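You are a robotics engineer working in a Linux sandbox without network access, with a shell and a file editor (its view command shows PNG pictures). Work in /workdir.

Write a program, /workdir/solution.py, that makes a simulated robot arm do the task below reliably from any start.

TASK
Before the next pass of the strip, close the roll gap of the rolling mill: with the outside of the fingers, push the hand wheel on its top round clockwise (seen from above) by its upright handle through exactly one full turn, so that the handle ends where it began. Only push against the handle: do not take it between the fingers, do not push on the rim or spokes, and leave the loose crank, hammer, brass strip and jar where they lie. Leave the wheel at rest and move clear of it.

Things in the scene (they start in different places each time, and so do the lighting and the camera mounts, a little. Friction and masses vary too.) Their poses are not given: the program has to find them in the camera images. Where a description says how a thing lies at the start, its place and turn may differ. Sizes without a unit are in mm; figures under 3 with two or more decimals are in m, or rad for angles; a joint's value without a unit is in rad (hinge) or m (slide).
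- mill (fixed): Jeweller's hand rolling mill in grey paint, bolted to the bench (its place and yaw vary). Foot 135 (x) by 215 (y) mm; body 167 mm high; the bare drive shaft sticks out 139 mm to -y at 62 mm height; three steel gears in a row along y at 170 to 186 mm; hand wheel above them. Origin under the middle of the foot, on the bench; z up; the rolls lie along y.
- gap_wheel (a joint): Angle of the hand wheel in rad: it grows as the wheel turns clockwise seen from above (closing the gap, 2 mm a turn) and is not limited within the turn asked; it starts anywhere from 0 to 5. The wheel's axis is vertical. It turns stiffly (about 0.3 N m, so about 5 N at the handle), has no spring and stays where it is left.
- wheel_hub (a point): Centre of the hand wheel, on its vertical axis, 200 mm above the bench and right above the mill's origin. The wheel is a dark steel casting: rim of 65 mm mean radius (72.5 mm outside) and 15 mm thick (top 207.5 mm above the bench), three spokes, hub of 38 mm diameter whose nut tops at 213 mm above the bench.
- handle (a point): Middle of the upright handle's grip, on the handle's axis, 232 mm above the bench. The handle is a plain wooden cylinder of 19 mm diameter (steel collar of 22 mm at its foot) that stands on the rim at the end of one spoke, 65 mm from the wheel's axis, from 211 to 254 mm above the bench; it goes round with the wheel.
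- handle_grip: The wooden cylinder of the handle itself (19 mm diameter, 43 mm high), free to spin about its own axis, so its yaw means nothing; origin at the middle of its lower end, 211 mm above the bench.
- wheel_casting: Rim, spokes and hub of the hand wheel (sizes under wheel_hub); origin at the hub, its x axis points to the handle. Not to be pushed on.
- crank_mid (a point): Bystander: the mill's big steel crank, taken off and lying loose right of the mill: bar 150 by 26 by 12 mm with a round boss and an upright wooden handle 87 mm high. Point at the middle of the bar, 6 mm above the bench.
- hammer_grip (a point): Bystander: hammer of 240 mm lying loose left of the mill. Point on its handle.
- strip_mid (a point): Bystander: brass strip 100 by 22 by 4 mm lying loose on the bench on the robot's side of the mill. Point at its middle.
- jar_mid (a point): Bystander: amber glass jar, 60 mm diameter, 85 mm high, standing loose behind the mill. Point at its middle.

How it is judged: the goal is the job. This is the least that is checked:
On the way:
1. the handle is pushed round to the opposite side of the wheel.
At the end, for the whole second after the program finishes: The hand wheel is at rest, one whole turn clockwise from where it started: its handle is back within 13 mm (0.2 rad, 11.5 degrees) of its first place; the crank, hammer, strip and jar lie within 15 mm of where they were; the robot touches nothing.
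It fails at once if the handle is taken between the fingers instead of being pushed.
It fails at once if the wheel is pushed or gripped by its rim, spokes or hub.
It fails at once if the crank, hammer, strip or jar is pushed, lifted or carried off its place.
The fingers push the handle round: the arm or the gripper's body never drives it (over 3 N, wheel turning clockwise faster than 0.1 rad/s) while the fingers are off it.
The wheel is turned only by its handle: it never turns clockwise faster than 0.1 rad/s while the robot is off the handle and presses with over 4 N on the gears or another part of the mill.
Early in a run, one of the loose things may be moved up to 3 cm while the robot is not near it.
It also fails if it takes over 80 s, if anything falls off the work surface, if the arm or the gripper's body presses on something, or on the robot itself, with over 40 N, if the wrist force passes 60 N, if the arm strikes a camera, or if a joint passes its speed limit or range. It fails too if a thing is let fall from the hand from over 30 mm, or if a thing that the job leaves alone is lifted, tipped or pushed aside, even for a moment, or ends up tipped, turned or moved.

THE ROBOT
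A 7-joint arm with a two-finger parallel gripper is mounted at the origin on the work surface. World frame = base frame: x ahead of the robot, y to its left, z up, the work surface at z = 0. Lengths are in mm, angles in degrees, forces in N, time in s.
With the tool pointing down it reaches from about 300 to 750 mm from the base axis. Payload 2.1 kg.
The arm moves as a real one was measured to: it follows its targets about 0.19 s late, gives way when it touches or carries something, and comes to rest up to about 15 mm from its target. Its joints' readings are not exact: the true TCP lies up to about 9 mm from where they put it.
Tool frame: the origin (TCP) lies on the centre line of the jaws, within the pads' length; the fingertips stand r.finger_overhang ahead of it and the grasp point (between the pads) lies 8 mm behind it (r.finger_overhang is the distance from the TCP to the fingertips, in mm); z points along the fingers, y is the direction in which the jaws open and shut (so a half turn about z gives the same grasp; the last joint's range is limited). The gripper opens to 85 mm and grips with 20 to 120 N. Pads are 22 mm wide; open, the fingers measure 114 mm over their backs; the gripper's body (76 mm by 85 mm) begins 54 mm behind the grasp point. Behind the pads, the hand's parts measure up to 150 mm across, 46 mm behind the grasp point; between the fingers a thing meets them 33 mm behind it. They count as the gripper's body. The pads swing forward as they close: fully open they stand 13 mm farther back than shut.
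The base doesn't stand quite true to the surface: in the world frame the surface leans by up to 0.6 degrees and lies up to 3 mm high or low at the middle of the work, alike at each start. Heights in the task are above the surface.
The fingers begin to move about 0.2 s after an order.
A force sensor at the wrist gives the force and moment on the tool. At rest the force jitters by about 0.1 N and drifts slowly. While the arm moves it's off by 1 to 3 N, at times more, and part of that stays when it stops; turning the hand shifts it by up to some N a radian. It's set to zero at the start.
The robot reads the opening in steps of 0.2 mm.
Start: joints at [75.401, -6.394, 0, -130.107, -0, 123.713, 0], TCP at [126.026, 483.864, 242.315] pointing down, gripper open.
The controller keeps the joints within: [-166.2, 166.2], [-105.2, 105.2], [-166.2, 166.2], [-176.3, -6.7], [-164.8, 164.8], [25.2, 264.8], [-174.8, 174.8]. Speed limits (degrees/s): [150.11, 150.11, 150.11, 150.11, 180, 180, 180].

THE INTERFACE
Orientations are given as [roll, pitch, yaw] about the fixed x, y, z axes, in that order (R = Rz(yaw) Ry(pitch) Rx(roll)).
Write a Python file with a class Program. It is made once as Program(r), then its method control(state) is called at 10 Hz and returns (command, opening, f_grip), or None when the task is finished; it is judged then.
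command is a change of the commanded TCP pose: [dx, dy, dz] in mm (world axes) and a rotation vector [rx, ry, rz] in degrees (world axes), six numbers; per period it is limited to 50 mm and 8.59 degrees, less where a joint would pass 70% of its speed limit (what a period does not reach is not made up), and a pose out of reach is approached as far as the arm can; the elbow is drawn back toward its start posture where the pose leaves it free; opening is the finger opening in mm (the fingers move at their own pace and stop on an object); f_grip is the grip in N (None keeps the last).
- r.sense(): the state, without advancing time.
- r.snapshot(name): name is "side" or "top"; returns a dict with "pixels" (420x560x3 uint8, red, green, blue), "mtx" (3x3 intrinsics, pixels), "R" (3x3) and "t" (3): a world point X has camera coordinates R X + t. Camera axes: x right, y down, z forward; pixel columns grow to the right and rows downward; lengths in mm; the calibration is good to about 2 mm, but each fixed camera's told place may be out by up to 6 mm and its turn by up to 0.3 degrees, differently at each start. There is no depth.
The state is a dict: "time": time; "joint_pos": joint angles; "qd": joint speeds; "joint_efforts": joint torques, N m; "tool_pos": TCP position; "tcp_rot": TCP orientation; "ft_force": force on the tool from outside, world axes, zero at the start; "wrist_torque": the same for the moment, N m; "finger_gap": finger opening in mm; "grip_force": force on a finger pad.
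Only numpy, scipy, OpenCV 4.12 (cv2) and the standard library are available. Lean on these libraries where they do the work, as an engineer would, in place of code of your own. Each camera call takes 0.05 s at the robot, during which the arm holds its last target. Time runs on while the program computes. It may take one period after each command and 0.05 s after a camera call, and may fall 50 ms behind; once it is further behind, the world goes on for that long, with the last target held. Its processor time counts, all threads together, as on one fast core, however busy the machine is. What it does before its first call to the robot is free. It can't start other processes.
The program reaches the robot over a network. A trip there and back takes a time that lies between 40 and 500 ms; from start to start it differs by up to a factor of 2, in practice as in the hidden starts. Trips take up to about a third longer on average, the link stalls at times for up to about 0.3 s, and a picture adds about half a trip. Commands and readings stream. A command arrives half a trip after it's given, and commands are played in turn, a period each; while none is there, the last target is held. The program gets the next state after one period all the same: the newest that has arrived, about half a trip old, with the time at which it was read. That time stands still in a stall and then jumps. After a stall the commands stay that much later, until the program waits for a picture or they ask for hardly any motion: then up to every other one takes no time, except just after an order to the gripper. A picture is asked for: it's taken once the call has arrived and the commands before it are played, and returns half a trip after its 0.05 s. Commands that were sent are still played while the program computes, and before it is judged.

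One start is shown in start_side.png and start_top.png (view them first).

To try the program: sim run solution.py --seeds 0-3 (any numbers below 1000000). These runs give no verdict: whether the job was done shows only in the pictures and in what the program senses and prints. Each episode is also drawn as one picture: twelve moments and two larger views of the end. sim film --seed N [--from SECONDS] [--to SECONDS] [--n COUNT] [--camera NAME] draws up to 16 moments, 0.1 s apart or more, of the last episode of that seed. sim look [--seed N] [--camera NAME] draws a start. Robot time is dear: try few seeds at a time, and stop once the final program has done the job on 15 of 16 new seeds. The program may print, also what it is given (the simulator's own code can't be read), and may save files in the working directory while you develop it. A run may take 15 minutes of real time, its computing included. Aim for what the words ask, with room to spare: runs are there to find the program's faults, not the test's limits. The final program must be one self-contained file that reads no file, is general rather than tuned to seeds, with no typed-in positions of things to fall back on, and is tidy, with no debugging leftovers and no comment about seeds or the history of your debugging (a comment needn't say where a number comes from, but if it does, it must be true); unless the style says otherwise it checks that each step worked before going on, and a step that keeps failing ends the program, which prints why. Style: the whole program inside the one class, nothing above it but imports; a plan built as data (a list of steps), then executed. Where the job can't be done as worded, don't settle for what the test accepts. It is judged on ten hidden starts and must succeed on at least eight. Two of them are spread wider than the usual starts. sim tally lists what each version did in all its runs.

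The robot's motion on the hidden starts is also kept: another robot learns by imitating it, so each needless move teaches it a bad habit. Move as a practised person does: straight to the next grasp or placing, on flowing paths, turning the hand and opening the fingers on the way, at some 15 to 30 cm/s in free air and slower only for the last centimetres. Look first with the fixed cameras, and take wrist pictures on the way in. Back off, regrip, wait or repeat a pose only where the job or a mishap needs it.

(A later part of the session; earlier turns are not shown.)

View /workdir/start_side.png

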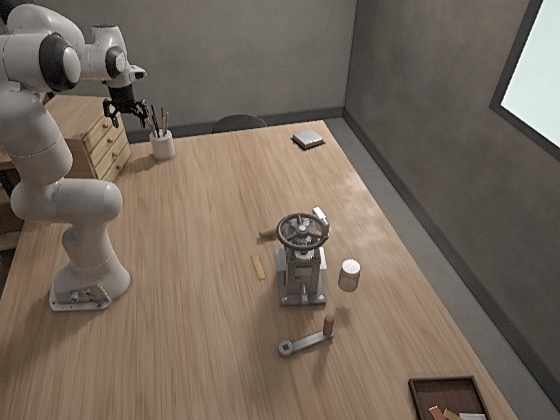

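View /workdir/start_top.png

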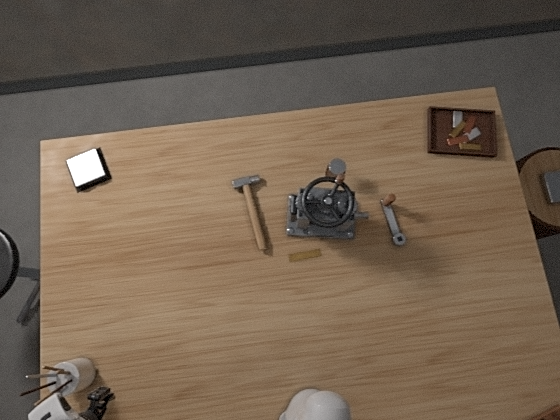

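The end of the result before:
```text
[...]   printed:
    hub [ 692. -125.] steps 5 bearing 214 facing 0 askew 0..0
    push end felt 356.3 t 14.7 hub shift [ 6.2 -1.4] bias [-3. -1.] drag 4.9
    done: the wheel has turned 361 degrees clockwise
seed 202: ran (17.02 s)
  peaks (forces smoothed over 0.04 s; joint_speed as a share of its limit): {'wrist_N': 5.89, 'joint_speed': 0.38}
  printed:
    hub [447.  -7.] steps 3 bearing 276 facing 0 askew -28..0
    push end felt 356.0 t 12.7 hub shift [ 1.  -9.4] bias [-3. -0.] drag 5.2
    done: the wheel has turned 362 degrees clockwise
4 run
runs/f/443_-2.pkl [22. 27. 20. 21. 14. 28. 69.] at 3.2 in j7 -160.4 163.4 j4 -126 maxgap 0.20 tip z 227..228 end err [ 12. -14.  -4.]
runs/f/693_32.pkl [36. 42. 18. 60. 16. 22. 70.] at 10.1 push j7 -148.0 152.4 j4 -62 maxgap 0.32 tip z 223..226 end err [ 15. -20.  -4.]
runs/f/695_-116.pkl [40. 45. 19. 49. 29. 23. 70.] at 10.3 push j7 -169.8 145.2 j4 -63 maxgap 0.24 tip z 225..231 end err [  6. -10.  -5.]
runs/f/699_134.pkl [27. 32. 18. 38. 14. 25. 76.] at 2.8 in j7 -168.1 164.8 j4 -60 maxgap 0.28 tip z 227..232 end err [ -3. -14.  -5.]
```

```bash
cd /workdir && python3 an.py runs/f/699_134.pkl | awk 'NR<130 || NR%6==0'; python3 an.py runs/f/693_32.pkl | head -150
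```

```text
t turned angle F gam n off e ecmd z offc j7 dc dc cornered Fz
[[   4.     0.   -22.2    0.2  -21.7  151.9    5.1   -1.7   -3.3  260.9    0.  -165.2    5.9    1.9    0.     0.3]
 [   4.1    0.   -19.4    0.3  -20.   152.4   -1.8   -1.3   -2.6  251.5    0.  -166.6    5.9    1.9    0.     0.4]
 [   4.2    0.   -16.6    0.3  -18.9  154.7   -3.5   -0.4   -2.   244.6    0.  -167.5    5.9    1.9    0.    -0.5]
 [   4.3    0.   -13.8    0.3  -18.4  161.9    2.8    0.9   -1.4  240.4    0.  -167.9    5.9    1.9    0.    -0.8]
 [   4.4    0.   -11.     0.1  -18.1  162.8   -7.1    2.4   -0.8  238.4    0.  -168.     5.9    1.9    0.    -1.1]
 [   4.5    0.    -8.2    0.1  -17.8  178.1    3.8    3.6   -0.3  238.5    0.  -168.1    5.9    1.9    0.    -0.1]
 [   4.6    0.    -4.8    4.1  -27.3   -7.5   -4.    -0.2    2.1  239.    -2.9 -168.1    5.5    2.6    0.     0.6]
 [   4.7    0.5   -0.9    3.5  -26.5   -5.7   -3.4    2.1    3.7  238.9   -4.2 -168.1    5.2    3.1    0.     0. ]
 [   4.8    1.4    3.5    5.   -25.4   -4.5   -3.1    2.3    5.3  238.9   -4.6 -168.1    4.9    4.     0.     0.3]
 [   4.9    1.4    8.5    5.   -25.1   -4.1    1.2    3.8    4.9  238.9   -3.1 -168.1    5.     3.7    0.     1.3]
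 [   5.     2.9   14.     5.   -23.2   -4.4    4.5    5.6    4.3  238.8   -0.9 -168.1    5.1    3.3    0.     0. ]
 [   5.1    5.4   19.5    4.9  -20.6   -4.2    4.1    6.9    4.9  238.8    0.3 -168.1    5.1    3.4    0.     0.2]
 [   5.2    9.2   25.     5.   -17.    -0.2    3.6    7.9    6.2  238.8    1.3 -168.1    5.6    3.9    0.     0.5]
 [   5.3   12.8   30.5    5.1  -13.9    8.     1.8    7.6    7.2  238.8    2.4 -168.1    6.1    4.4    0.    -0.4]
 [   5.4   17.    35.     5.6   -9.6   21.2    1.8    6.     6.8  238.7    5.  -167.9    6.     4.3    0.2    0.4]
 [   5.5   21.1   38.1    5.9   -7.    28.     1.1    4.6    6.2  238.6    7.4 -165.8    5.6    4.1    0.5    0.2]
 [   5.6   25.9   40.7    5.7   -5.3   26.     1.5    5.5    5.8  238.6    8.7 -162.2    5.1    3.8    0.6    1. ]
 [   5.7   30.4   42.6    5.8   -4.7   29.8    2.1    5.2    5.1  238.5   10.2 -157.5    4.4    3.5    0.8   -0.3]
 [   5.8   35.6   44.     5.9   -3.8   37.9   -0.8    4.8    4.7  238.3   11.3 -153.     4.2    3.3    0.9    0.3]
 [   5.9   36.9   45.3    6.4   -6.1   29.6    5.1    7.3    4.   238.3   12.7 -148.9    3.7    3.1    0.9    0.4]
 [   6.    37.3   46.5    6.6   -8.    36.4    3.4    5.8    3.5  238.3   13.8 -146.3    3.4    2.9    1.    -0.4]
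 [   6.1   38.1   47.5    7.    -9.7   38.     2.7    5.     3.3  238.3   14.5 -143.5    3.1    2.8    1.    -0.1]
 [   6.2   38.4   48.6    7.2  -11.2   38.2    2.5    4.6    3.1  238.3   14.9 -141.7    3.     2.7    1.     0.2]
 [   6.3   37.7   49.6    7.2  -13.    39.     3.     4.5    2.9  238.3   15.2 -140.4    2.8    2.7    1.    -0.2]
 [   6.4   39.    50.6    7.5  -13.    39.4    1.3    4.     2.9  238.3   15.1 -139.     2.8    2.6    1.    -0.4]
 [   6.5   38.    51.6    7.7  -15.2   38.6    2.8    3.9    2.8  238.3   15.3 -137.7    2.7    2.6    1.    -0.4]
 [   6.6   38.8   52.6    7.8  -15.5   37.7    2.3    3.8    2.9  238.4   15.3 -136.6    2.6    2.6    1.    -0.5]
 [   6.7   38.6   53.6    8.   -16.6   36.9    2.8    3.7    2.9  238.4   15.3 -135.5    2.6    2.6    1.    -0.7]
 [   6.8   38.3   54.6    8.1  -18.    35.7    3.7    3.8    2.8  238.4   15.4 -134.5    2.5    2.5    1.    -0.8]
 [   6.9   38.6   55.6    8.2  -18.5   35.6    3.4    3.6    2.8  238.4   15.4 -133.7    2.5    2.5    1.    -0.7]
 [   7.    39.3   56.6    8.3  -19.    34.9    3.1    3.6    2.9  238.4   15.2 -132.5    2.5    2.5    1.    -0.4]
 [   7.1   39.1   57.6    8.4  -20.2   34.5    3.7    3.5    2.9  238.4   15.3 -131.5    2.4    2.5    1.    -0.5]
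 [   7.2   38.7   58.6    8.6  -21.5   34.4    4.3    3.2    2.9  238.4   15.4 -130.5    2.4    2.4    1.    -0.8]
 [   7.3   38.9   59.6    8.7  -22.3   34.3    4.4    3.1    2.9  238.4   15.5 -129.5    2.4    2.4    1.    -0.7]
 [   7.4   38.7   60.6    8.8  -23.3   33.6    5.     3.     2.9  238.5   15.6 -128.6    2.3    2.4    1.    -1. ]
 [   7.5   38.4   61.6    8.9  -24.7   33.7    5.8    2.7    2.7  238.5   16.  -127.5    2.3    2.4    1.    -0.4]
 [   7.6   39.7   62.6    8.9  -24.2   32.6    4.8    2.9    2.8  238.5   15.8 -126.6    2.2    2.4    1.    -0.6]
 [   7.7   40.4   63.6    9.   -24.7   32.3    4.9    2.8    2.9  238.5   15.7 -125.6    2.2    2.4    1.    -1.1]
 [   7.8   40.5   64.6    9.1  -25.4   32.3    5.4    2.8    2.9  238.5   15.7 -124.8    2.2    2.3    1.    -1.2]
 [   7.9   40.9   65.6    9.2  -25.9   32.3    5.7    2.7    2.9  238.5   15.8 -123.8    2.2    2.3    1.    -1.4]
 [   8.    42.9   66.6    9.2  -24.9   32.     4.4    2.7    3.   238.5   15.6 -122.9    2.2    2.3    1.    -1.1]
 [   8.1   43.9   67.6    9.3  -25.1   32.     4.4    2.6    3.1  238.6   15.4 -121.7    2.2    2.3    1.    -0.7]
 [   8.2   44.    68.6    9.2  -25.9   31.7    5.2    2.7    3.2  238.6   15.5 -120.9    2.2    2.3    1.    -1. ]
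 [   8.3   44.1   69.6    9.3  -26.9   31.4    6.1    2.8    3.1  238.6   15.7 -119.8    2.2    2.3    1.    -0.5]
 [   8.4   46.3   70.6    9.3  -25.7   31.3    4.7    2.8    3.2  238.7   15.5 -118.9    2.2    2.3    1.    -1.1]
 [   8.5   46.9   71.6    9.4  -26.2   31.2    5.1    2.7    3.3  238.7   15.5 -117.9    2.2    2.3    1.    -1.3]
 [   8.6   47.3   72.6    9.5  -26.7   31.3    5.4    2.6    3.3  238.7   15.5 -117.     2.2    2.3    1.    -0.8]
 [   8.7   47.7   73.6    9.5  -27.3   31.3    5.8    2.6    3.3  238.7   15.7 -116.1    2.2    2.3    1.    -1.2]
 [   8.8   48.5   74.6    9.5  -27.5   31.1    5.9    2.6    3.3  238.8   15.8 -115.1    2.2    2.3    1.    -1. ]
 [   8.9   49.5   75.6    9.6  -27.5   31.1    5.7    2.4    3.3  238.8   15.8 -114.2    2.2    2.4    1.    -1.2]
 [   9.    51.4   76.6    9.7  -26.6   31.5    4.6    2.2    3.4  238.8   15.5 -113.2    2.3    2.4    1.    -1.2]
 [   9.1   52.2   77.6    9.8  -26.8   31.3    4.7    2.1    3.5  238.8   15.4 -112.4    2.3    2.4    1.    -1.4]
 [   9.2   53.    78.6    9.9  -27.1   31.5    4.8    1.9    3.6  238.9   15.4 -111.3    2.3    2.4    1.    -0.7]
 [   9.3   53.9   79.6   10.   -27.3   31.5    4.8    1.7    3.6  238.9   15.4 -110.3    2.3    2.4    1.    -0.6]
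 [   9.4   54.5   80.6   10.1  -27.6   31.7    5.     1.6    3.6  238.9   15.4 -109.4    2.4    2.4    1.    -0.8]
 [   9.5   54.7   81.6   10.2  -28.5   31.8    5.8    1.4    3.6  238.9   15.6 -108.4    2.4    2.4    1.    -1.3]
 [   9.6   56.    82.6   10.3  -28.1   32.     5.2    1.2    3.6  239.    15.7 -107.6    2.4    2.4    1.    -1. ]
 [   9.7   56.5   83.6   10.4  -28.8   32.1    5.9    1.1    3.5  239.    15.9 -106.6    2.5    2.4    1.    -1.9]
 [   9.8   57.6   84.6   10.5  -28.5   32.4    5.3    0.9    3.6  239.    15.9 -105.8    2.5    2.4    1.    -1. ]
 [   9.9   58.1   85.6   10.6  -28.9   32.3    5.8    0.7    3.5  239.1   16.1 -104.9    2.5    2.4    1.    -0.7]
 [  10.    59.8   86.6   10.7  -28.2   32.7    4.8    0.4    3.6  239.1   15.9 -104.     2.6    2.4    1.    -0.8]
 [  10.1   60.1   87.6   10.9  -29.2   32.7    5.9    0.1    3.5  239.1   16.2 -102.8    2.6    2.4    1.    -0.6]
 [  10.2   61.7   88.6   10.9  -28.7   33.2    4.9   -0.2    3.5  239.2   16.  -101.9    2.6    2.4    1.    -1. ]
 [  10.3   62.2   89.6   11.   -29.2   33.4    5.4   -0.4    3.5  239.2   16.1 -101.     2.7    2.5    1.    -1.1]
 [  10.4   62.7   90.6   11.2  -29.5   33.4    5.7   -0.6    3.4  239.2   16.3 -100.2    2.7    2.5    1.    -1.2]
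 [  10.5   63.7   91.6   11.3  -29.5   33.9    5.5   -1.     3.3  239.2   16.4  -99.3    2.7    2.5    1.    -1.8]
 [  10.5   64.6   92.6   11.4  -29.    33.7    4.8   -1.     3.4  239.3   16.2  -99.     2.8    2.5    1.    -1.5]
 [  10.5   64.6   94.2   11.4  -29.    33.7    4.8   -1.     2.5  239.3   16.2  -99.     2.8    2.5    0.5   -1.5]
 [  10.8   66.3   96.3   11.7  -30.    34.6    5.8   -1.9    2.5  239.4   16.6  -96.5    2.8    2.5    0.7   -1.3]
 [  10.9   67.6   97.8   11.7  -29.3   34.6    5.    -1.7    2.7  239.4   16.6  -96.     2.9    2.5    0.9   -1.8]
 [  11.    67.9   99.1   11.8  -29.6   34.7    5.3   -2.1    2.6  239.4   16.6  -95.4    2.9    2.5    0.9   -1.1]
 [  11.1   68.1  100.2   11.9  -29.9   34.5    5.6   -2.1    2.5  239.4   16.8  -95.     2.9    2.5    1.    -1.3]
 [  11.1   68.1  101.9   11.9  -29.9   34.5    5.6   -2.1    1.5  239.4   16.8  -95.     2.9    2.5    0.5   -1.3]
 [  11.3   71.1  104.1   13.2  -29.7   37.4    5.4   -5.2    1.5  239.5   17.2  -92.5    3.     2.5    0.7   -1.5]
 [  11.4   73.5  105.7   13.1  -29.4   37.9    5.1   -5.2    1.4  239.5   17.5  -90.7    3.     2.5    0.9   -1.7]
 [  11.5   75.   107.    13.   -29.1   38.1    4.6   -5.1    1.4  239.6   17.5  -89.6    3.     2.5    0.9   -2.1]
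 [  11.6   76.   108.1   13.1  -29.4   38.3    4.4   -5.3    1.3  239.6   17.4  -88.4    3.1    2.5    1.    -2. ]
 [  11.7   77.1  109.2   14.   -29.6   38.4    4.7   -7.3    1.2  239.6   17.5  -87.3    3.2    2.5    1.    -2. ]
 [  11.8   78.5  110.2   14.5  -29.8   39.6    4.9   -8.4    1.   239.6   17.8  -85.9    3.2    2.5    1.    -2.4]
 [  11.9   80.8  111.2   14.5  -29.4   40.4    4.1   -8.7    0.9  239.7   17.9  -84.2    3.3    2.5    1.    -2.3]
 [  12.    81.7  112.3   14.5  -30.1   40.7    4.8   -8.8    0.7  239.7   18.2  -82.8    3.3    2.5    1.    -2.4]
 [  12.1   82.6  113.3   14.7  -30.5   40.7    5.1   -9.     0.4  239.8   18.4  -81.6    3.3    2.5    1.    -2.7]
 [  12.2   84.2  114.3   14.8  -30.3   40.8    4.4   -9.2    0.3  239.8   18.4  -80.4    3.4    2.4    1.    -2.1]
 [  12.3   84.9  115.3   15.1  -30.8   40.8    4.9   -9.9    0.1  239.8   18.5  -79.3    3.4    2.4    1.    -2.5]
 [  12.4   86.4  116.3   15.2  -30.4   40.9    4.1  -10.2    0.1  239.8   18.3  -78.4    3.5    2.4    1.    -2.7]
 [  12.5   87.1  117.3   15.5  -30.8   41.2    4.6  -10.8   -0.1  239.9   18.5  -77.3    3.6    2.4    1.    -3.1]
 [  12.6   88.3  118.3   15.6  -30.7   41.8    4.5  -11.3   -0.3  239.9   18.6  -76.4    3.6    2.4    1.    -2.4]
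 [  12.7   89.3  119.3   15.9  -30.8   42.2    4.8  -11.9   -0.5  239.9   18.8  -75.5    3.6    2.4    1.    -2.9]
 [  12.8   90.3  120.3   16.   -30.7   42.6    4.8  -12.2   -0.7  239.9   19.   -74.7    3.7    2.4    1.    -2.5]
 [  12.9   92.3  121.3   16.2  -29.8   43.5    4.   -12.8   -0.8  239.9   19.   -73.7    3.7    2.4    1.    -3. ]
 [  13.    93.6  122.3   16.2  -29.5   44.1    4.1  -13.    -1.   239.9   19.1  -72.8    3.8    2.4    1.    -3.5]
 [  13.1   96.4  123.3   15.7  -27.9   46.1    2.4  -12.6   -1.   240.4   18.8  -71.8    3.8    2.4    1.     1.1]
 [  13.2   97.9  124.3   14.8  -27.3   44.4    3.3  -10.3   -1.1  241.    18.7  -71.1    3.8    2.4    1.     1.3]
 [  13.3  101.4  125.3   14.1  -25.    45.3    1.5   -9.2   -1.   241.5   18.1  -70.     3.9    2.3    1.     1.3]
 [  13.4  102.4  126.3   13.3  -25.    45.     2.7   -7.3   -1.3  242.1   18.2  -69.2    3.9    2.3    1.     0.2]
 [  13.5  105.1  127.3   12.3  -23.5   45.3    1.6   -5.5   -1.3  242.4   17.9  -68.2    3.9    2.3    1.     0.5]
 [  13.6  106.5  128.3   11.8  -23.1   44.3    2.3   -4.3   -1.4  242.7   17.8  -67.3    3.9    2.3    1.    -0. ]
 [  13.7  108.   129.3   11.4  -22.6   44.     2.3   -3.6   -1.6  242.8   17.7  -66.4    3.9    2.3    1.     0.6]
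 [  13.8  109.6  130.3   11.1  -22.1   43.3    2.1   -2.7   -1.7  243.    17.4  -65.4    3.8    2.4    1.     0.8]
 [  13.9  110.3  131.3   11.3  -22.3   44.4    2.6   -3.5   -1.9  243.    17.6  -64.5    3.8    2.4    1.     1. ]
 [  14.   111.6  132.3   11.2  -21.9   44.3    2.2   -3.3   -2.1  243.    17.6  -63.7    3.8    2.4    1.     1.2]
 [  14.1  113.   133.3   10.9  -21.6   44.2    2.    -2.7   -2.2  242.9   17.5  -62.7    3.8    2.4    1.     1.8]
 [  14.2  114.6  134.3   10.7  -21.    43.7    1.2   -2.2   -2.2  242.9   17.   -61.8    3.8    2.4    1.     2.2]
 [  14.3  115.2  135.3   10.2  -21.5   42.6    2.5   -0.8   -2.4  243.    17.1  -60.8    3.8    2.4    1.     2.3]
 [  14.4  116.3  136.3   10.1  -21.3   42.5    2.1   -0.7   -2.4  242.9   16.9  -60.     3.8    2.4    1.     1.7]
 [  14.5  117.   137.3   10.3  -21.7   42.6    2.7   -1.1   -2.6  242.9   17.1  -59.     3.7    2.4    1.     2.1]
 [  14.6  117.7  138.3   10.   -22.    41.8    3.3   -0.2   -2.8  242.9   17.3  -58.     3.7    2.4    1.     2. ]
 [  14.7  118.8  139.3   10.   -21.7   41.3    2.7   -0.    -2.9  242.9   17.1  -57.2    3.7    2.4    1.     1.9]
 [  14.8  119.4  140.3   10.   -22.3   41.2    3.4   -0.    -3.1  242.9   17.3  -56.2    3.7    2.4    1.     2.4]
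 [  14.9  120.2  141.3   10.   -22.5   41.     3.7   -0.    -3.3  242.8   17.4  -55.2    3.7    2.5    1.     1.8]
 [  15.   121.2  142.3   10.1  -22.6   41.2    3.8   -0.3   -3.4  242.8   17.6  -54.3    3.6    2.5    1.     2.4]
 [  15.1  122.2  143.3   10.1  -22.4   41.4    3.5   -0.4   -3.5  242.8   17.6  -53.4    3.6    2.5    1.     2.5]
 [  15.2  123.1  144.3   10.1  -22.5   41.3    3.7   -0.5   -3.7  242.8   17.7  -52.5    3.6    2.5    1.     2.3]
 [  15.3  124.2  145.3   10.1  -22.4   41.5    3.6   -0.6   -3.8  242.8   17.7  -51.6    3.6    2.5    1.     1.9]
 [  15.4  125.2  146.3   10.1  -22.6   41.9    3.7   -0.7   -3.9  242.8   17.8  -50.6    3.5    2.5    1.     2.4]
 [  15.5  125.8  147.3   10.2  -22.8   42.     4.    -0.9   -4.   242.8   18.   -49.8    3.5    2.5    1.     2.2]
 [  15.6  127.9  148.3   10.2  -21.9   41.8    2.7   -0.9   -3.9  242.7   17.5  -48.7    3.5    2.5    1.     2.3]
 [  15.7  128.   149.3   10.2  -22.6   42.2    3.7   -1.    -4.1  242.7   17.7  -47.9    3.5    2.5    1.     2.1]
 [  15.8  129.3  150.3   10.2  -22.4   42.     3.4   -1.    -4.1  242.7   17.7  -46.8    3.5    2.5    1.     1.9]
 [  15.9  130.4  151.3   10.2  -22.3   42.     3.2   -1.    -4.1  242.7   17.6  -46.     3.5    2.6    1.     2.1]
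 [  16.   131.2  152.3   10.2  -22.6   42.     3.6   -1.1   -4.2  242.7   17.7  -45.     3.5    2.6    1.     1.4]
 [  16.1  131.9  153.3   10.1  -22.9   41.7    4.1   -1.    -4.3  242.6   17.9  -44.     3.5    2.6    1.     2.5]
 [  16.2  133.2  154.3   10.2  -22.4   41.6    3.4   -1.    -4.2  242.6   17.7  -43.3    3.5    2.6    1.     2.1]
 [  16.3  133.5  155.3   10.1  -23.3   41.5    4.6   -0.9   -4.4  242.6   18.1  -42.2    3.4    2.6    1.     2.1]
 [  16.4  135.   156.3   10.1  -22.8   41.4    3.9   -0.9   -4.4  242.6   18.   -41.2    3.4    2.6    1.     1.9]
 [  16.5  136.2  157.3   10.   -22.6   41.2    3.6   -0.8   -4.3  242.5   17.8  -40.3    3.4    2.6    1.     1.5]
 [  16.6  136.5  158.3   10.   -23.2   41.     4.4   -0.8   -4.4  242.5   18.   -39.4    3.4    2.6    1.     2. ]
 [  16.7  137.1  159.3   10.   -23.5   41.     4.7   -0.7   -4.4  242.5   18.2  -38.6    3.4    2.6    1.     2. ]
 [  17.   139.5  162.3    9.9  -24.2   40.5    5.5   -0.5   -4.6  242.4   18.5  -35.6    3.4    2.7    1.     2.1]
 [  17.6  144.7  168.3    9.8  -24.9   39.     5.8   -0.4   -4.5  242.1   18.6  -30.1    3.3    2.8    1.     1.1]
< truncated lines 132-183 >
...7 -113.2   -3.4    1.7    0.    -0.6]
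 [   6.5    6.3   41.9    5.2   -6.7    5.8   -3.3   -1.7    1.   234.7    2.6 -109.9   -3.7    1.1    0.    -2. ]
 [   6.6   10.3   47.4    5.1   -6.9    5.3   -2.8   -2.8    2.3  234.7    1.5 -105.9   -3.8    1.     0.    -1.9]
 [   6.7   14.6   52.9    5.2   -7.3    5.1   -4.2   -3.3    3.7  234.6    0.2 -101.7   -4.1    0.7    0.    -1.5]
 [   6.8   18.8   58.4    5.2   -7.4    5.8   -3.9   -3.7    4.2  234.6   -0.4  -97.5   -4.     0.8    0.    -1.5]
 [   6.8   24.1   63.9    5.2   -7.7    3.8   -4.3   -3.4    5.2  234.6   -1.3  -92.4   -4.4    0.6    0.    -0.2]
 [   7.    30.8   69.4    5.2   -8.1   -0.7   -3.7   -2.1    7.3  234.5   -2.4  -86.8   -5.6   -0.     0.    -2.3]
 [   7.    36.9   74.9    5.2   -8.6   -0.3   -5.    -1.6    9.8  234.5   -3.6  -81.9   -7.1   -0.7    0.    -2. ]
 [   7.2   42.5   80.4    5.2   -8.     0.1   -1.8   -1.     9.7  234.5   -3.2  -76.5   -6.6   -0.5    0.    -2.5]
 [   7.3   49.1   85.9    5.3   -7.1   -0.6   -1.8   -0.6   10.1  234.4   -3.1  -70.4   -6.4   -0.4    0.    -1.8]
 [   7.4   55.4   91.4    5.3   -6.4   -1.6   -1.6   -0.    10.7  234.4   -3.3  -64.7   -6.4   -0.4    0.    -2.2]
 [   7.5   62.2   96.9    5.4   -5.8   -1.8   -3.2    0.9   12.2  234.4   -4.2  -59.    -7.2   -0.6    0.    -3.1]
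 [   7.5   67.9  102.4    5.4   -5.    -1.3    0.5    1.9   11.9  234.4   -3.3  -53.7   -6.9   -0.5    0.    -2. ]
 [   7.7   74.1  107.9    5.4   -4.1   -1.1    1.1    2.7   11.6  234.4   -2.6  -47.8   -6.7   -0.5    0.    -2.2]
 [   7.8   81.3  113.4    5.4   -3.4   -1.7   -1.8    3.3   12.5  234.4   -3.7  -41.3   -7.3   -0.6    0.    -2.8]
 [   7.9   87.4  118.9    5.4   -2.8   -2.4    1.5    4.    12.   234.4   -3.2  -35.2   -7.3   -0.6    0.    -2.3]
 [   8.    93.6  124.4    5.4   -2.2   -2.1    1.4    4.7   11.5  234.5   -3.   -29.1   -7.4   -0.6    0.    -2.2]
 [   8.1   99.6  129.9    5.4   -1.8   -2.     1.5    5.2   10.9  234.5   -3.   -23.    -7.5   -0.6    0.    -2.4]
 [   8.1  104.   135.4    5.3   -1.5   -2.4    3.7    5.6    9.6  234.5   -2.2  -18.4   -7.5   -0.6    0.    -0.7]
 [   8.2  110.8  140.9    5.3   -1.2   -1.7    3.4    6.     8.6  234.6   -2.   -11.2   -7.5   -0.6    0.    -1.8]
 [   8.3  116.5  146.4    5.2   -1.    -2.3    4.4    6.3    7.5  234.6   -1.7   -5.1   -7.5   -0.6    0.    -1.4]
 [   8.5  122.4  151.9    5.3   -1.     2.7    2.3    5.     6.5  234.7   -1.6    1.6   -7.5   -0.6    0.    -2.1]
 [   8.6  127.9  157.4    5.2   -0.9    4.1   -2.9    4.     6.2  234.7   -3.6    7.7   -7.3   -0.4    0.    -1. ]
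 [   8.7  133.8  162.5    5.1   -0.5    3.6    0.9    3.6    5.6  234.7   -3.6   13.8   -7.3   -0.4    0.    -0.7]
 [   8.8  139.2  166.8    4.9   -0.3   -1.8    1.5    4.7    4.8  234.7   -3.6   19.8   -7.1   -0.4    0.     1.2]
 [   8.8  143.4  170.4    4.9   -0.7   -2.3    3.2    5.     4.1  234.7   -3.6   24.8   -7.1   -0.4    0.    -0.1]
 [   8.8  143.4  173.1    4.9   -0.7   -2.3    3.2    5.     3.4  234.7   -3.6   24.8   -7.1   -0.4    0.    -0.1]
 [   8.8  143.4  175.1    4.9   -0.7   -2.3    3.2    5.     2.6  234.7   -3.6   24.8   -7.1   -0.4    0.    -0.1]
 [   9.2  157.   176.3    5.1   -2.7    1.8    2.4    6.1    0.9  234.9   -3.6   42.3   -6.8   -0.3    0.    -2.5]
 [   9.3  161.   176.6    4.8   -1.     4.4    2.5    5.5    2.7  234.8   -3.6   45.1   -6.6   -0.3    0.    -1.1]
 [   9.4  163.7  176.6    5.1    0.3    5.     3.4    4.7    5.4  234.8   -3.6   46.7   -6.7   -0.3    0.    -2.1]
 [   9.5  166.4  176.6    5.     2.5    3.3    4.     4.5    7.8  234.8   -3.6   47.4   -6.7   -0.3    0.    -1. ]
 [   9.6  169.3  176.6    4.8    5.7   -1.2    6.7    5.2   10.1  234.8   -3.6   47.2   -6.8   -0.3    0.    -0.8]
 [   9.7  170.4  176.6    4.6    9.2    1.7    4.8    4.7   12.2  234.7   -3.6   45.3   -6.7   -0.3    0.    -0.8]
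 [   9.8  170.8  176.6    2.6   13.9    2.9    7.4    4.7   13.4  234.6   -3.6   41.1   -6.5   -0.3    0.    -0.1]
 [   9.9  169.4  177.     2.8   18.5    9.6    2.3    3.9   11.4  234.4   -3.6   35.4   -6.3   -0.4    0.     2.4]
 [  10.   170.1  178.2    3.5   26.    23.7   -0.4    2.7    7.7  234.4   -3.6   28.8   -6.2   -0.3    0.     0.7]
 [  10.1  170.7  180.2    2.6   33.9   42.8   -6.7    3.2    5.4  234.2   -3.6   21.9   -6.1   -0.4    0.     0.3]
 [  10.2  170.7  182.9    1.6   41.3   28.8    4.8    8.5    4.7  234.2   -3.6   15.    -6.1   -0.4    0.    -0.1]
 [  10.2  174.9  186.5    2.2   51.2   63.2   -5.1    8.3    4.4  234.2   -3.6    9.8   -5.9   -0.4    0.    -1. ]
 [  10.3  174.9  190.8    0.2   59.6   82.2   -1.2   13.4    3.7  234.4   -3.6    2.4   -5.3   -0.7    0.    -0.6]
 [  10.5  173.6  195.9    5.    65.8   88.2    5.9    9.6    3.7  235.4   -3.6   -4.5   -5.2   -0.7    0.     1.7]
 [  10.6  174.4  201.3    5.7  -18.7   12.3    3.     8.1    2.6  235.5    0.4   -9.1   -5.2   -0.7    0.    -0.8]
 [  10.7  175.2  204.4    5.9  -14.8   30.9    0.2    6.6    2.   235.5    4.5  -12.1   -5.2   -0.7    0.5   -2.1]
 [  10.8  176.1  208.2    5.7  -12.5   11.8   10.8   11.4    0.2  235.6    8.2  -13.1   -5.2   -0.8    0.3   -1.7]
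 [  10.8  176.7  210.8    7.   -11.7   29.7    5.8    5.5   -0.2  235.6   10.9  -13.1   -5.1   -0.8    0.6   -0.7]
 [  10.9  180.2  212.6    7.9   -9.9   34.4    3.5    3.    -0.4  235.6   12.5  -11.3   -5.1   -0.8    0.8   -0.7]
 [  11.1  183.7  214.1    8.2  -10.2   36.3    3.1    1.7   -0.6  235.6   13.4   -7.3   -5.1   -0.8    0.9   -1.2]
 [  11.2  187.7  215.3    7.7  -10.    36.8    3.3    2.5   -0.7  235.5   14.1   -3.2   -5.1   -0.8    1.     0. ]
 [  11.3  190.8  216.4    8.4  -10.5   38.6    3.1    0.7   -0.9  235.5   14.6    0.5   -5.1   -0.8    1.    -0.5]
 [  11.4  194.9  217.4    8.2   -9.7   39.1    1.8    0.8   -0.9  235.5   14.6    3.9   -5.1   -0.8    1.     0.2]
 [  11.5  197.1  218.5    8.2  -10.2   39.5    1.9    0.6   -0.9  235.5   14.7    6.6   -5.1   -0.8    1.     0.8]
 [  11.6  198.7  219.5    8.3  -10.6   39.3    2.     0.5   -1.   235.5   14.7    8.6   -5.1   -0.8    1.    -0. ]
 [  11.7  199.2  220.5    8.4  -11.7   39.1    2.7    0.4   -1.   235.5   14.9   10.2   -5.1   -0.8    1.    -0.4]
 [  11.8  199.9  221.5    8.5  -12.3   38.4    3.1    0.3   -1.1  235.5   15.    11.6   -5.1   -0.8    1.    -0.3]
 [  11.8  201.6  222.5    8.4  -11.7   38.4    1.8    0.3   -1.1  235.5   14.8   12.7   -5.1   -0.7    1.    -0.7]
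 [  11.9  202.2  223.5    8.5  -12.2   37.6    2.4    0.4   -1.1  235.5   14.7   13.8   -5.1   -0.7    1.    -0.5]
 [  12.1  203.1  224.5    8.5  -12.5   37.8    2.4    0.4   -1.1  235.5   14.7   14.9   -5.1   -0.7    1.    -0.5]
 [  12.2  203.6  225.5    8.5  -12.9   37.6    2.9    0.3   -1.2  235.5   14.8   15.9   -5.1   -0.6    1.    -0.3]
 [  12.2  204.4  226.5    8.5  -13.    37.5    3.     0.2   -1.2  235.5   14.8   16.8   -5.1   -0.6    1.    -0.7]
 [  12.4  205.9  227.5    8.5  -12.7   37.5    2.5    0.3   -1.2  235.5   14.7   18.    -5.1   -0.6    1.    -1. ]
 [  12.5  207.2  228.5    8.5  -12.3   37.2    2.1    0.4   -1.2  235.5   14.5   19.    -5.1   -0.5    1.    -0.7]
 [  12.6  207.8  229.5    8.5  -12.7   37.1    2.5    0.3   -1.2  235.5   14.5   20.    -5.1   -0.5    1.    -1.1]
 [  12.7  208.2  230.5    8.5  -13.3   37.1    3.3    0.3   -1.3  235.5   14.7   21.    -5.1   -0.5    1.    -0.8]
 [  12.8  209.9  231.5    8.5  -12.5   36.9    2.3    0.4   -1.3  235.5   14.5   21.9   -5.    -0.4    1.    -0.7]
 [  12.8  210.3  232.5    8.5  -13.    37.     2.9    0.3   -1.4  235.5   14.6   22.9   -5.    -0.4    1.    -0.7]
 [  12.9  211.6  233.5    8.5  -12.7   36.5    2.6    0.4   -1.4  235.4   14.5   23.9   -5.    -0.4    1.    -1.3]
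 [  13.1  212.7  234.5    8.5  -12.5   36.5    2.2    0.4   -1.4  235.4   14.3   24.9   -5.    -0.3    1.    -0.6]
 [  13.2  213.8  235.5    8.5  -12.5   36.7    2.     0.2   -1.4  235.4   14.2   25.9   -4.9   -0.3    1.    -1.1]
 [  13.2  214.1  236.5    8.4  -13.    36.7    2.7    0.3   -1.4  235.4   14.3   26.8   -4.9   -0.2    1.    -0.9]
 [  13.4  215.6  237.5    8.5  -12.6   36.6    2.1    0.3   -1.4  235.4   14.2   27.9   -4.9   -0.2    1.    -0.6]
 [  13.4  215.6  238.5    8.5  -13.5   36.7    3.2    0.3   -1.6  235.4   14.4   28.8   -4.9   -0.2    1.    -0.9]
 [  13.6  216.1  239.5    8.5  -14.    36.6    3.8    0.3   -1.7  235.4   14.7   29.9   -4.9   -0.1    1.    -1. ]
 [  13.7  217.3  240.5    8.4  -13.8   36.3    3.6    0.4   -1.8  235.4   14.8   30.8   -4.8   -0.1    1.    -1.3]
 [  13.8  218.3  241.5    8.4  -13.8   36.2    3.5    0.4   -1.8  235.4   14.8   31.8   -4.8   -0.1    1.    -1.3]
 [  13.8  219.2  242.5    8.4  -13.7   36.1    3.4    0.4   -1.9  235.4   14.8   32.7   -4.8   -0.     1.    -1.2]
 [  14.   220.8  243.5    8.5  -13.2   36.     2.6    0.3   -1.8  235.4   14.6   33.8   -4.7    0.     1.    -1.7]
 [  14.1  220.8  244.5    8.5  -14.1   36.     3.7    0.3   -1.9  235.4   14.7   34.7   -4.7    0.     1.    -1.9]
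 [  14.2  221.4  245.5    8.5  -14.4   36.1    3.9    0.3   -2.   235.4   14.9   35.7   -4.7    0.1    1.    -1.6]
 [  14.3  223.   246.5    8.4  -13.8   36.     3.1    0.3   -1.9  235.4   14.7   36.7   -4.6    0.1    1.    -0.8]
 [  14.4  223.6  247.5    8.5  -14.2   35.8    3.4    0.3   -2.   235.4   14.7   37.7   -4.6    0.1    1.    -1.5]
 [  14.5  223.3  248.5    8.4  -15.4   35.5    4.8    0.5   -2.1  235.4   15.    38.6   -4.6    0.1    1.    -1.4]
 [  14.6  225.   249.5    8.5  -14.7   35.6    3.8    0.3   -2.1  235.4   15.    39.6   -4.5    0.2    1.    -1.1]
 [  14.6  225.6  250.5    8.4  -14.8   35.8    3.9    0.3   -2.1  235.4   15.    40.3   -4.5    0.2    1.    -0.8]
 [  14.8  226.6  251.5    8.4  -15.    35.3    4.     0.4   -2.2  235.4   15.    41.5   -4.5    0.2    1.    -1.6]
 [  14.8  226.4  252.5    8.4  -16.1   35.1    5.3    0.5   -2.3  235.4   15.3   42.4   -4.5    0.2    1.    -1.5]
 [  15.   228.5  253.5    8.4  -15.    35.3    3.8    0.4   -2.2  235.4   15.1   43.5   -4.4    0.3    1.    -1.8]
 [  15.1  229.6  254.5    8.4  -14.9   35.3    3.5    0.4   -2.2  235.4   14.9   44.4   -4.4    0.3    1.    -1.3]
 [  15.2  230.2  255.5    8.4  -15.1   34.9    3.7    0.5   -2.1  235.4   14.8   45.3   -4.3    0.3    1.    -1.5]
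 [  15.3  230.4  256.5    8.5  -16.    35.     4.5    0.4   -2.2  235.4   15.    46.3   -4.3    0.4    1.    -1.3]
 [  15.4  231.8  257.5    8.5  -15.5   34.7    3.9    0.4   -2.2  235.3   14.9   47.3   -4.2    0.4    1.    -1.7]
 [  15.4  232.6  258.5    8.4  -15.5   34.7    3.7    0.4   -2.1  235.3   14.8   48.1   -4.2    0.4    1.    -1.8]
 [  15.6  233.   259.5    8.4  -16.2   34.2    4.5    0.6   -2.1  235.3   14.9   49.2   -4.1    0.4    1.    -1.7]
 [  15.7  233.   260.5    8.4  -17.1   34.2    5.3    0.6   -2.2  235.3   15.2   50.2   -4.1    0.5    1.    -1.9]
 [  15.8  234.1  261.5    8.3  -17.    33.9    5.2    0.7   -2.3  235.3   15.3   51.1   -4.1    0.5    1.    -1.4]
 [  15.9  234.3  262.5    8.4  -17.8   34.     5.9    0.6   -2.3  235.3   15.5   52.1   -4.     0.5    1.    -1.7]
 [  16.   235.3  263.5    8.5  -17.7   33.9    5.7    0.5   -2.4  235.3   15.6   53.    -4.     0.5    1.    -1.3]
 [  16.1  236.1  264.5    8.6  -17.8   34.     5.7    0.3   -2.4  235.3   15.7   53.9   -4.     0.5    1.    -2.2]
 [  16.2  237.5  265.5    8.6  -17.5   34.2    5.2    0.3   -2.3  235.3   15.6   54.9   -3.9    0.5    1.    -1.6]
 [  16.2  237.8  266.5    8.6  -18.    34.4    5.5    0.1   -2.3  235.3   15.7   55.7   -3.9    0.5    1.    -2. ]
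 [  16.3  238.4  267.5    8.7  -18.4   34.5    5.8   -0.    -2.4  235.3   15.8   56.7   -3.9    0.6    1.    -1.9]
 [  16.4  240.2  268.5    8.7  -17.6   34.7    4.8   -0.2   -2.3  235.3   15.7   57.7   -3.8    0.6    1.    -1.5]
 [  16.6  241.   269.5    8.8  -17.8   34.7    4.8   -0.3   -2.2  235.3   15.6   58.7   -3.8    0.6    1.    -1.7]
 [  16.7  242.3  270.5    8.8  -17.5   34.8    4.3   -0.3   -2.2  235.3   15.4   59.6   -3.7    0.6    1.    -2.1]
 [  16.8  242.6  271.5    8.9  -18.1   35.     4.7   -0.5   -2.1  235.3   15.5   60.6   -3.6    0.6    1.    -1.8]
 [  16.9  243.5  272.5    8.9  -18.2   35.     4.7   -0.6   -2.1  235.3   15.5   61.5   -3.6    0.7    1.    -2.1]
 [  17.   243.5  273.5    8.9  -19.1   35.6    5.6   -0.7   -2.2  235.3   15.8   62.4   -3.6    0.7    1.    -1.5]
 [  17.1  244.8  274.5    8.9  -18.7   34.8    5.3   -0.5   -2.2  235.3   15.8   63.4   -3.5    0.7    1.    -2. ]
 [  17.1  245.4  275.5    9.   -19.1   35.6    5.5   -0.8   -2.2  235.4   16.    64.2   -3.5    0.7    1.    -1.5]
 [  17.3  246.7  276.5    9.2  -18.8   35.9    4.7   -1.3   -2.2  235.4   15.9   65.2   -3.4    0.7    1.    -2. ]
 [  17.4  247.4  277.5    9.4  -18.9   36.5    4.3   -1.8   -2.1  235.4   15.8   66.2   -3.3    0.7    1.    -2.5]
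 [  17.5  248.4  278.5    9.6  -18.9   36.7    3.6   -2.2   -2.   235.4   15.7   67.1   -3.3    0.7    1.    -2.6]
 [  17.5  248.6  279.5    9.8  -19.3   37.1    3.4   -2.6   -1.9  235.4   15.6   67.8   -3.2    0.8    1.    -2.5]
 [  17.7  248.   280.5   10.1  -21.2   37.4    4.7   -3.4   -2.   235.4   15.9   69.    -3.2    0.8    1.    -2.7]
 [  17.8  248.4  281.5   10.3  -21.7   37.3    4.5   -3.8   -2.   235.4   16.    69.9   -3.1    0.8    1.    -2.3]
 [  17.9  248.6  282.5   10.6  -22.4   37.2    4.9   -4.3   -2.1  235.4   16.2   70.8   -3.     0.8    1.    -2.7]
 [  18.   248.5  283.5   10.8  -23.5   37.6    5.6   -4.9   -2.3  235.5   16.7   71.8   -3.     0.8    1.    -3.2]
 [  18.1  248.7  284.5   11.1  -24.3   37.6    5.9   -5.5   -2.4  235.5   17.2   72.7   -3.     0.8    1.    -3. ]
 [  18.2  249.5  285.5   11.3  -24.4   37.7    5.3   -6.    -2.5  235.5   17.2   73.7   -3.     0.8    1.    -2.8]
 [  18.2  250.   286.5   11.6  -24.8   37.7    5.    -6.5   -2.4  235.5   17.1   74.4   -2.9    0.9    1.    -2.6]
 [  18.4  250.   287.5   12.   -25.8   37.9    5.6   -7.4   -2.5  235.5   17.3   75.5   -2.9    0.9    1.    -2.8]
 [  18.4  250.8  288.5   12.3  -25.9   38.     4.9   -8.1   -2.5  235.5   17.2   76.4   -2.8    0.9    1.    -2.8]
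 [  18.6  251.1  289.5   12.4  -26.5   37.5    5.1   -8.3   -2.5  235.5   17.1   77.3   -2.8    0.9    1.    -3.3]
 [  18.6  251.4  290.5   12.5  -27.1   37.3    5.5   -8.5   -2.5  235.5   17.3   78.2   -2.7    0.9    1.    -3. ]
 [  18.8  252.4  291.5   12.7  -27.2   37.2    5.3   -8.8   -2.5  235.6   17.2   79.2   -2.7    0.9    1.    -3. ]
 [  18.9  253.   292.5   12.9  -27.6   37.5    5.6   -9.3   -2.6  235.6   17.4   80.2   -2.6    1.     1.    -3.2]
 [  19.   254.2  293.5   13.   -27.3   37.4    5.1   -9.5   -2.6  235.6   17.3   81.1   -2.6    1.     1.    -3.3]
 [  19.1  255.   294.5   13.1  -27.5   37.6    5.2   -9.7   -2.6  235.7   17.3   82.    -2.5    1.     1.    -3.1]
 [  19.2  255.   295.5   13.3  -28.4   37.8    6.4  -10.1   -2.9  235.7   17.8   82.9   -2.5    1.     1.    -2.8]
 [  19.3  256.4  296.5   13.4  -28.    37.8    5.7  -10.3   -2.9  235.7   17.8   83.8   -2.4    1.     1.    -3.1]
 [  19.4  257.   297.5   13.6  -28.3   37.9    6.1  -10.7   -3.1  235.7   18.    84.7   -2.4    1.     1.    -3.5]
```

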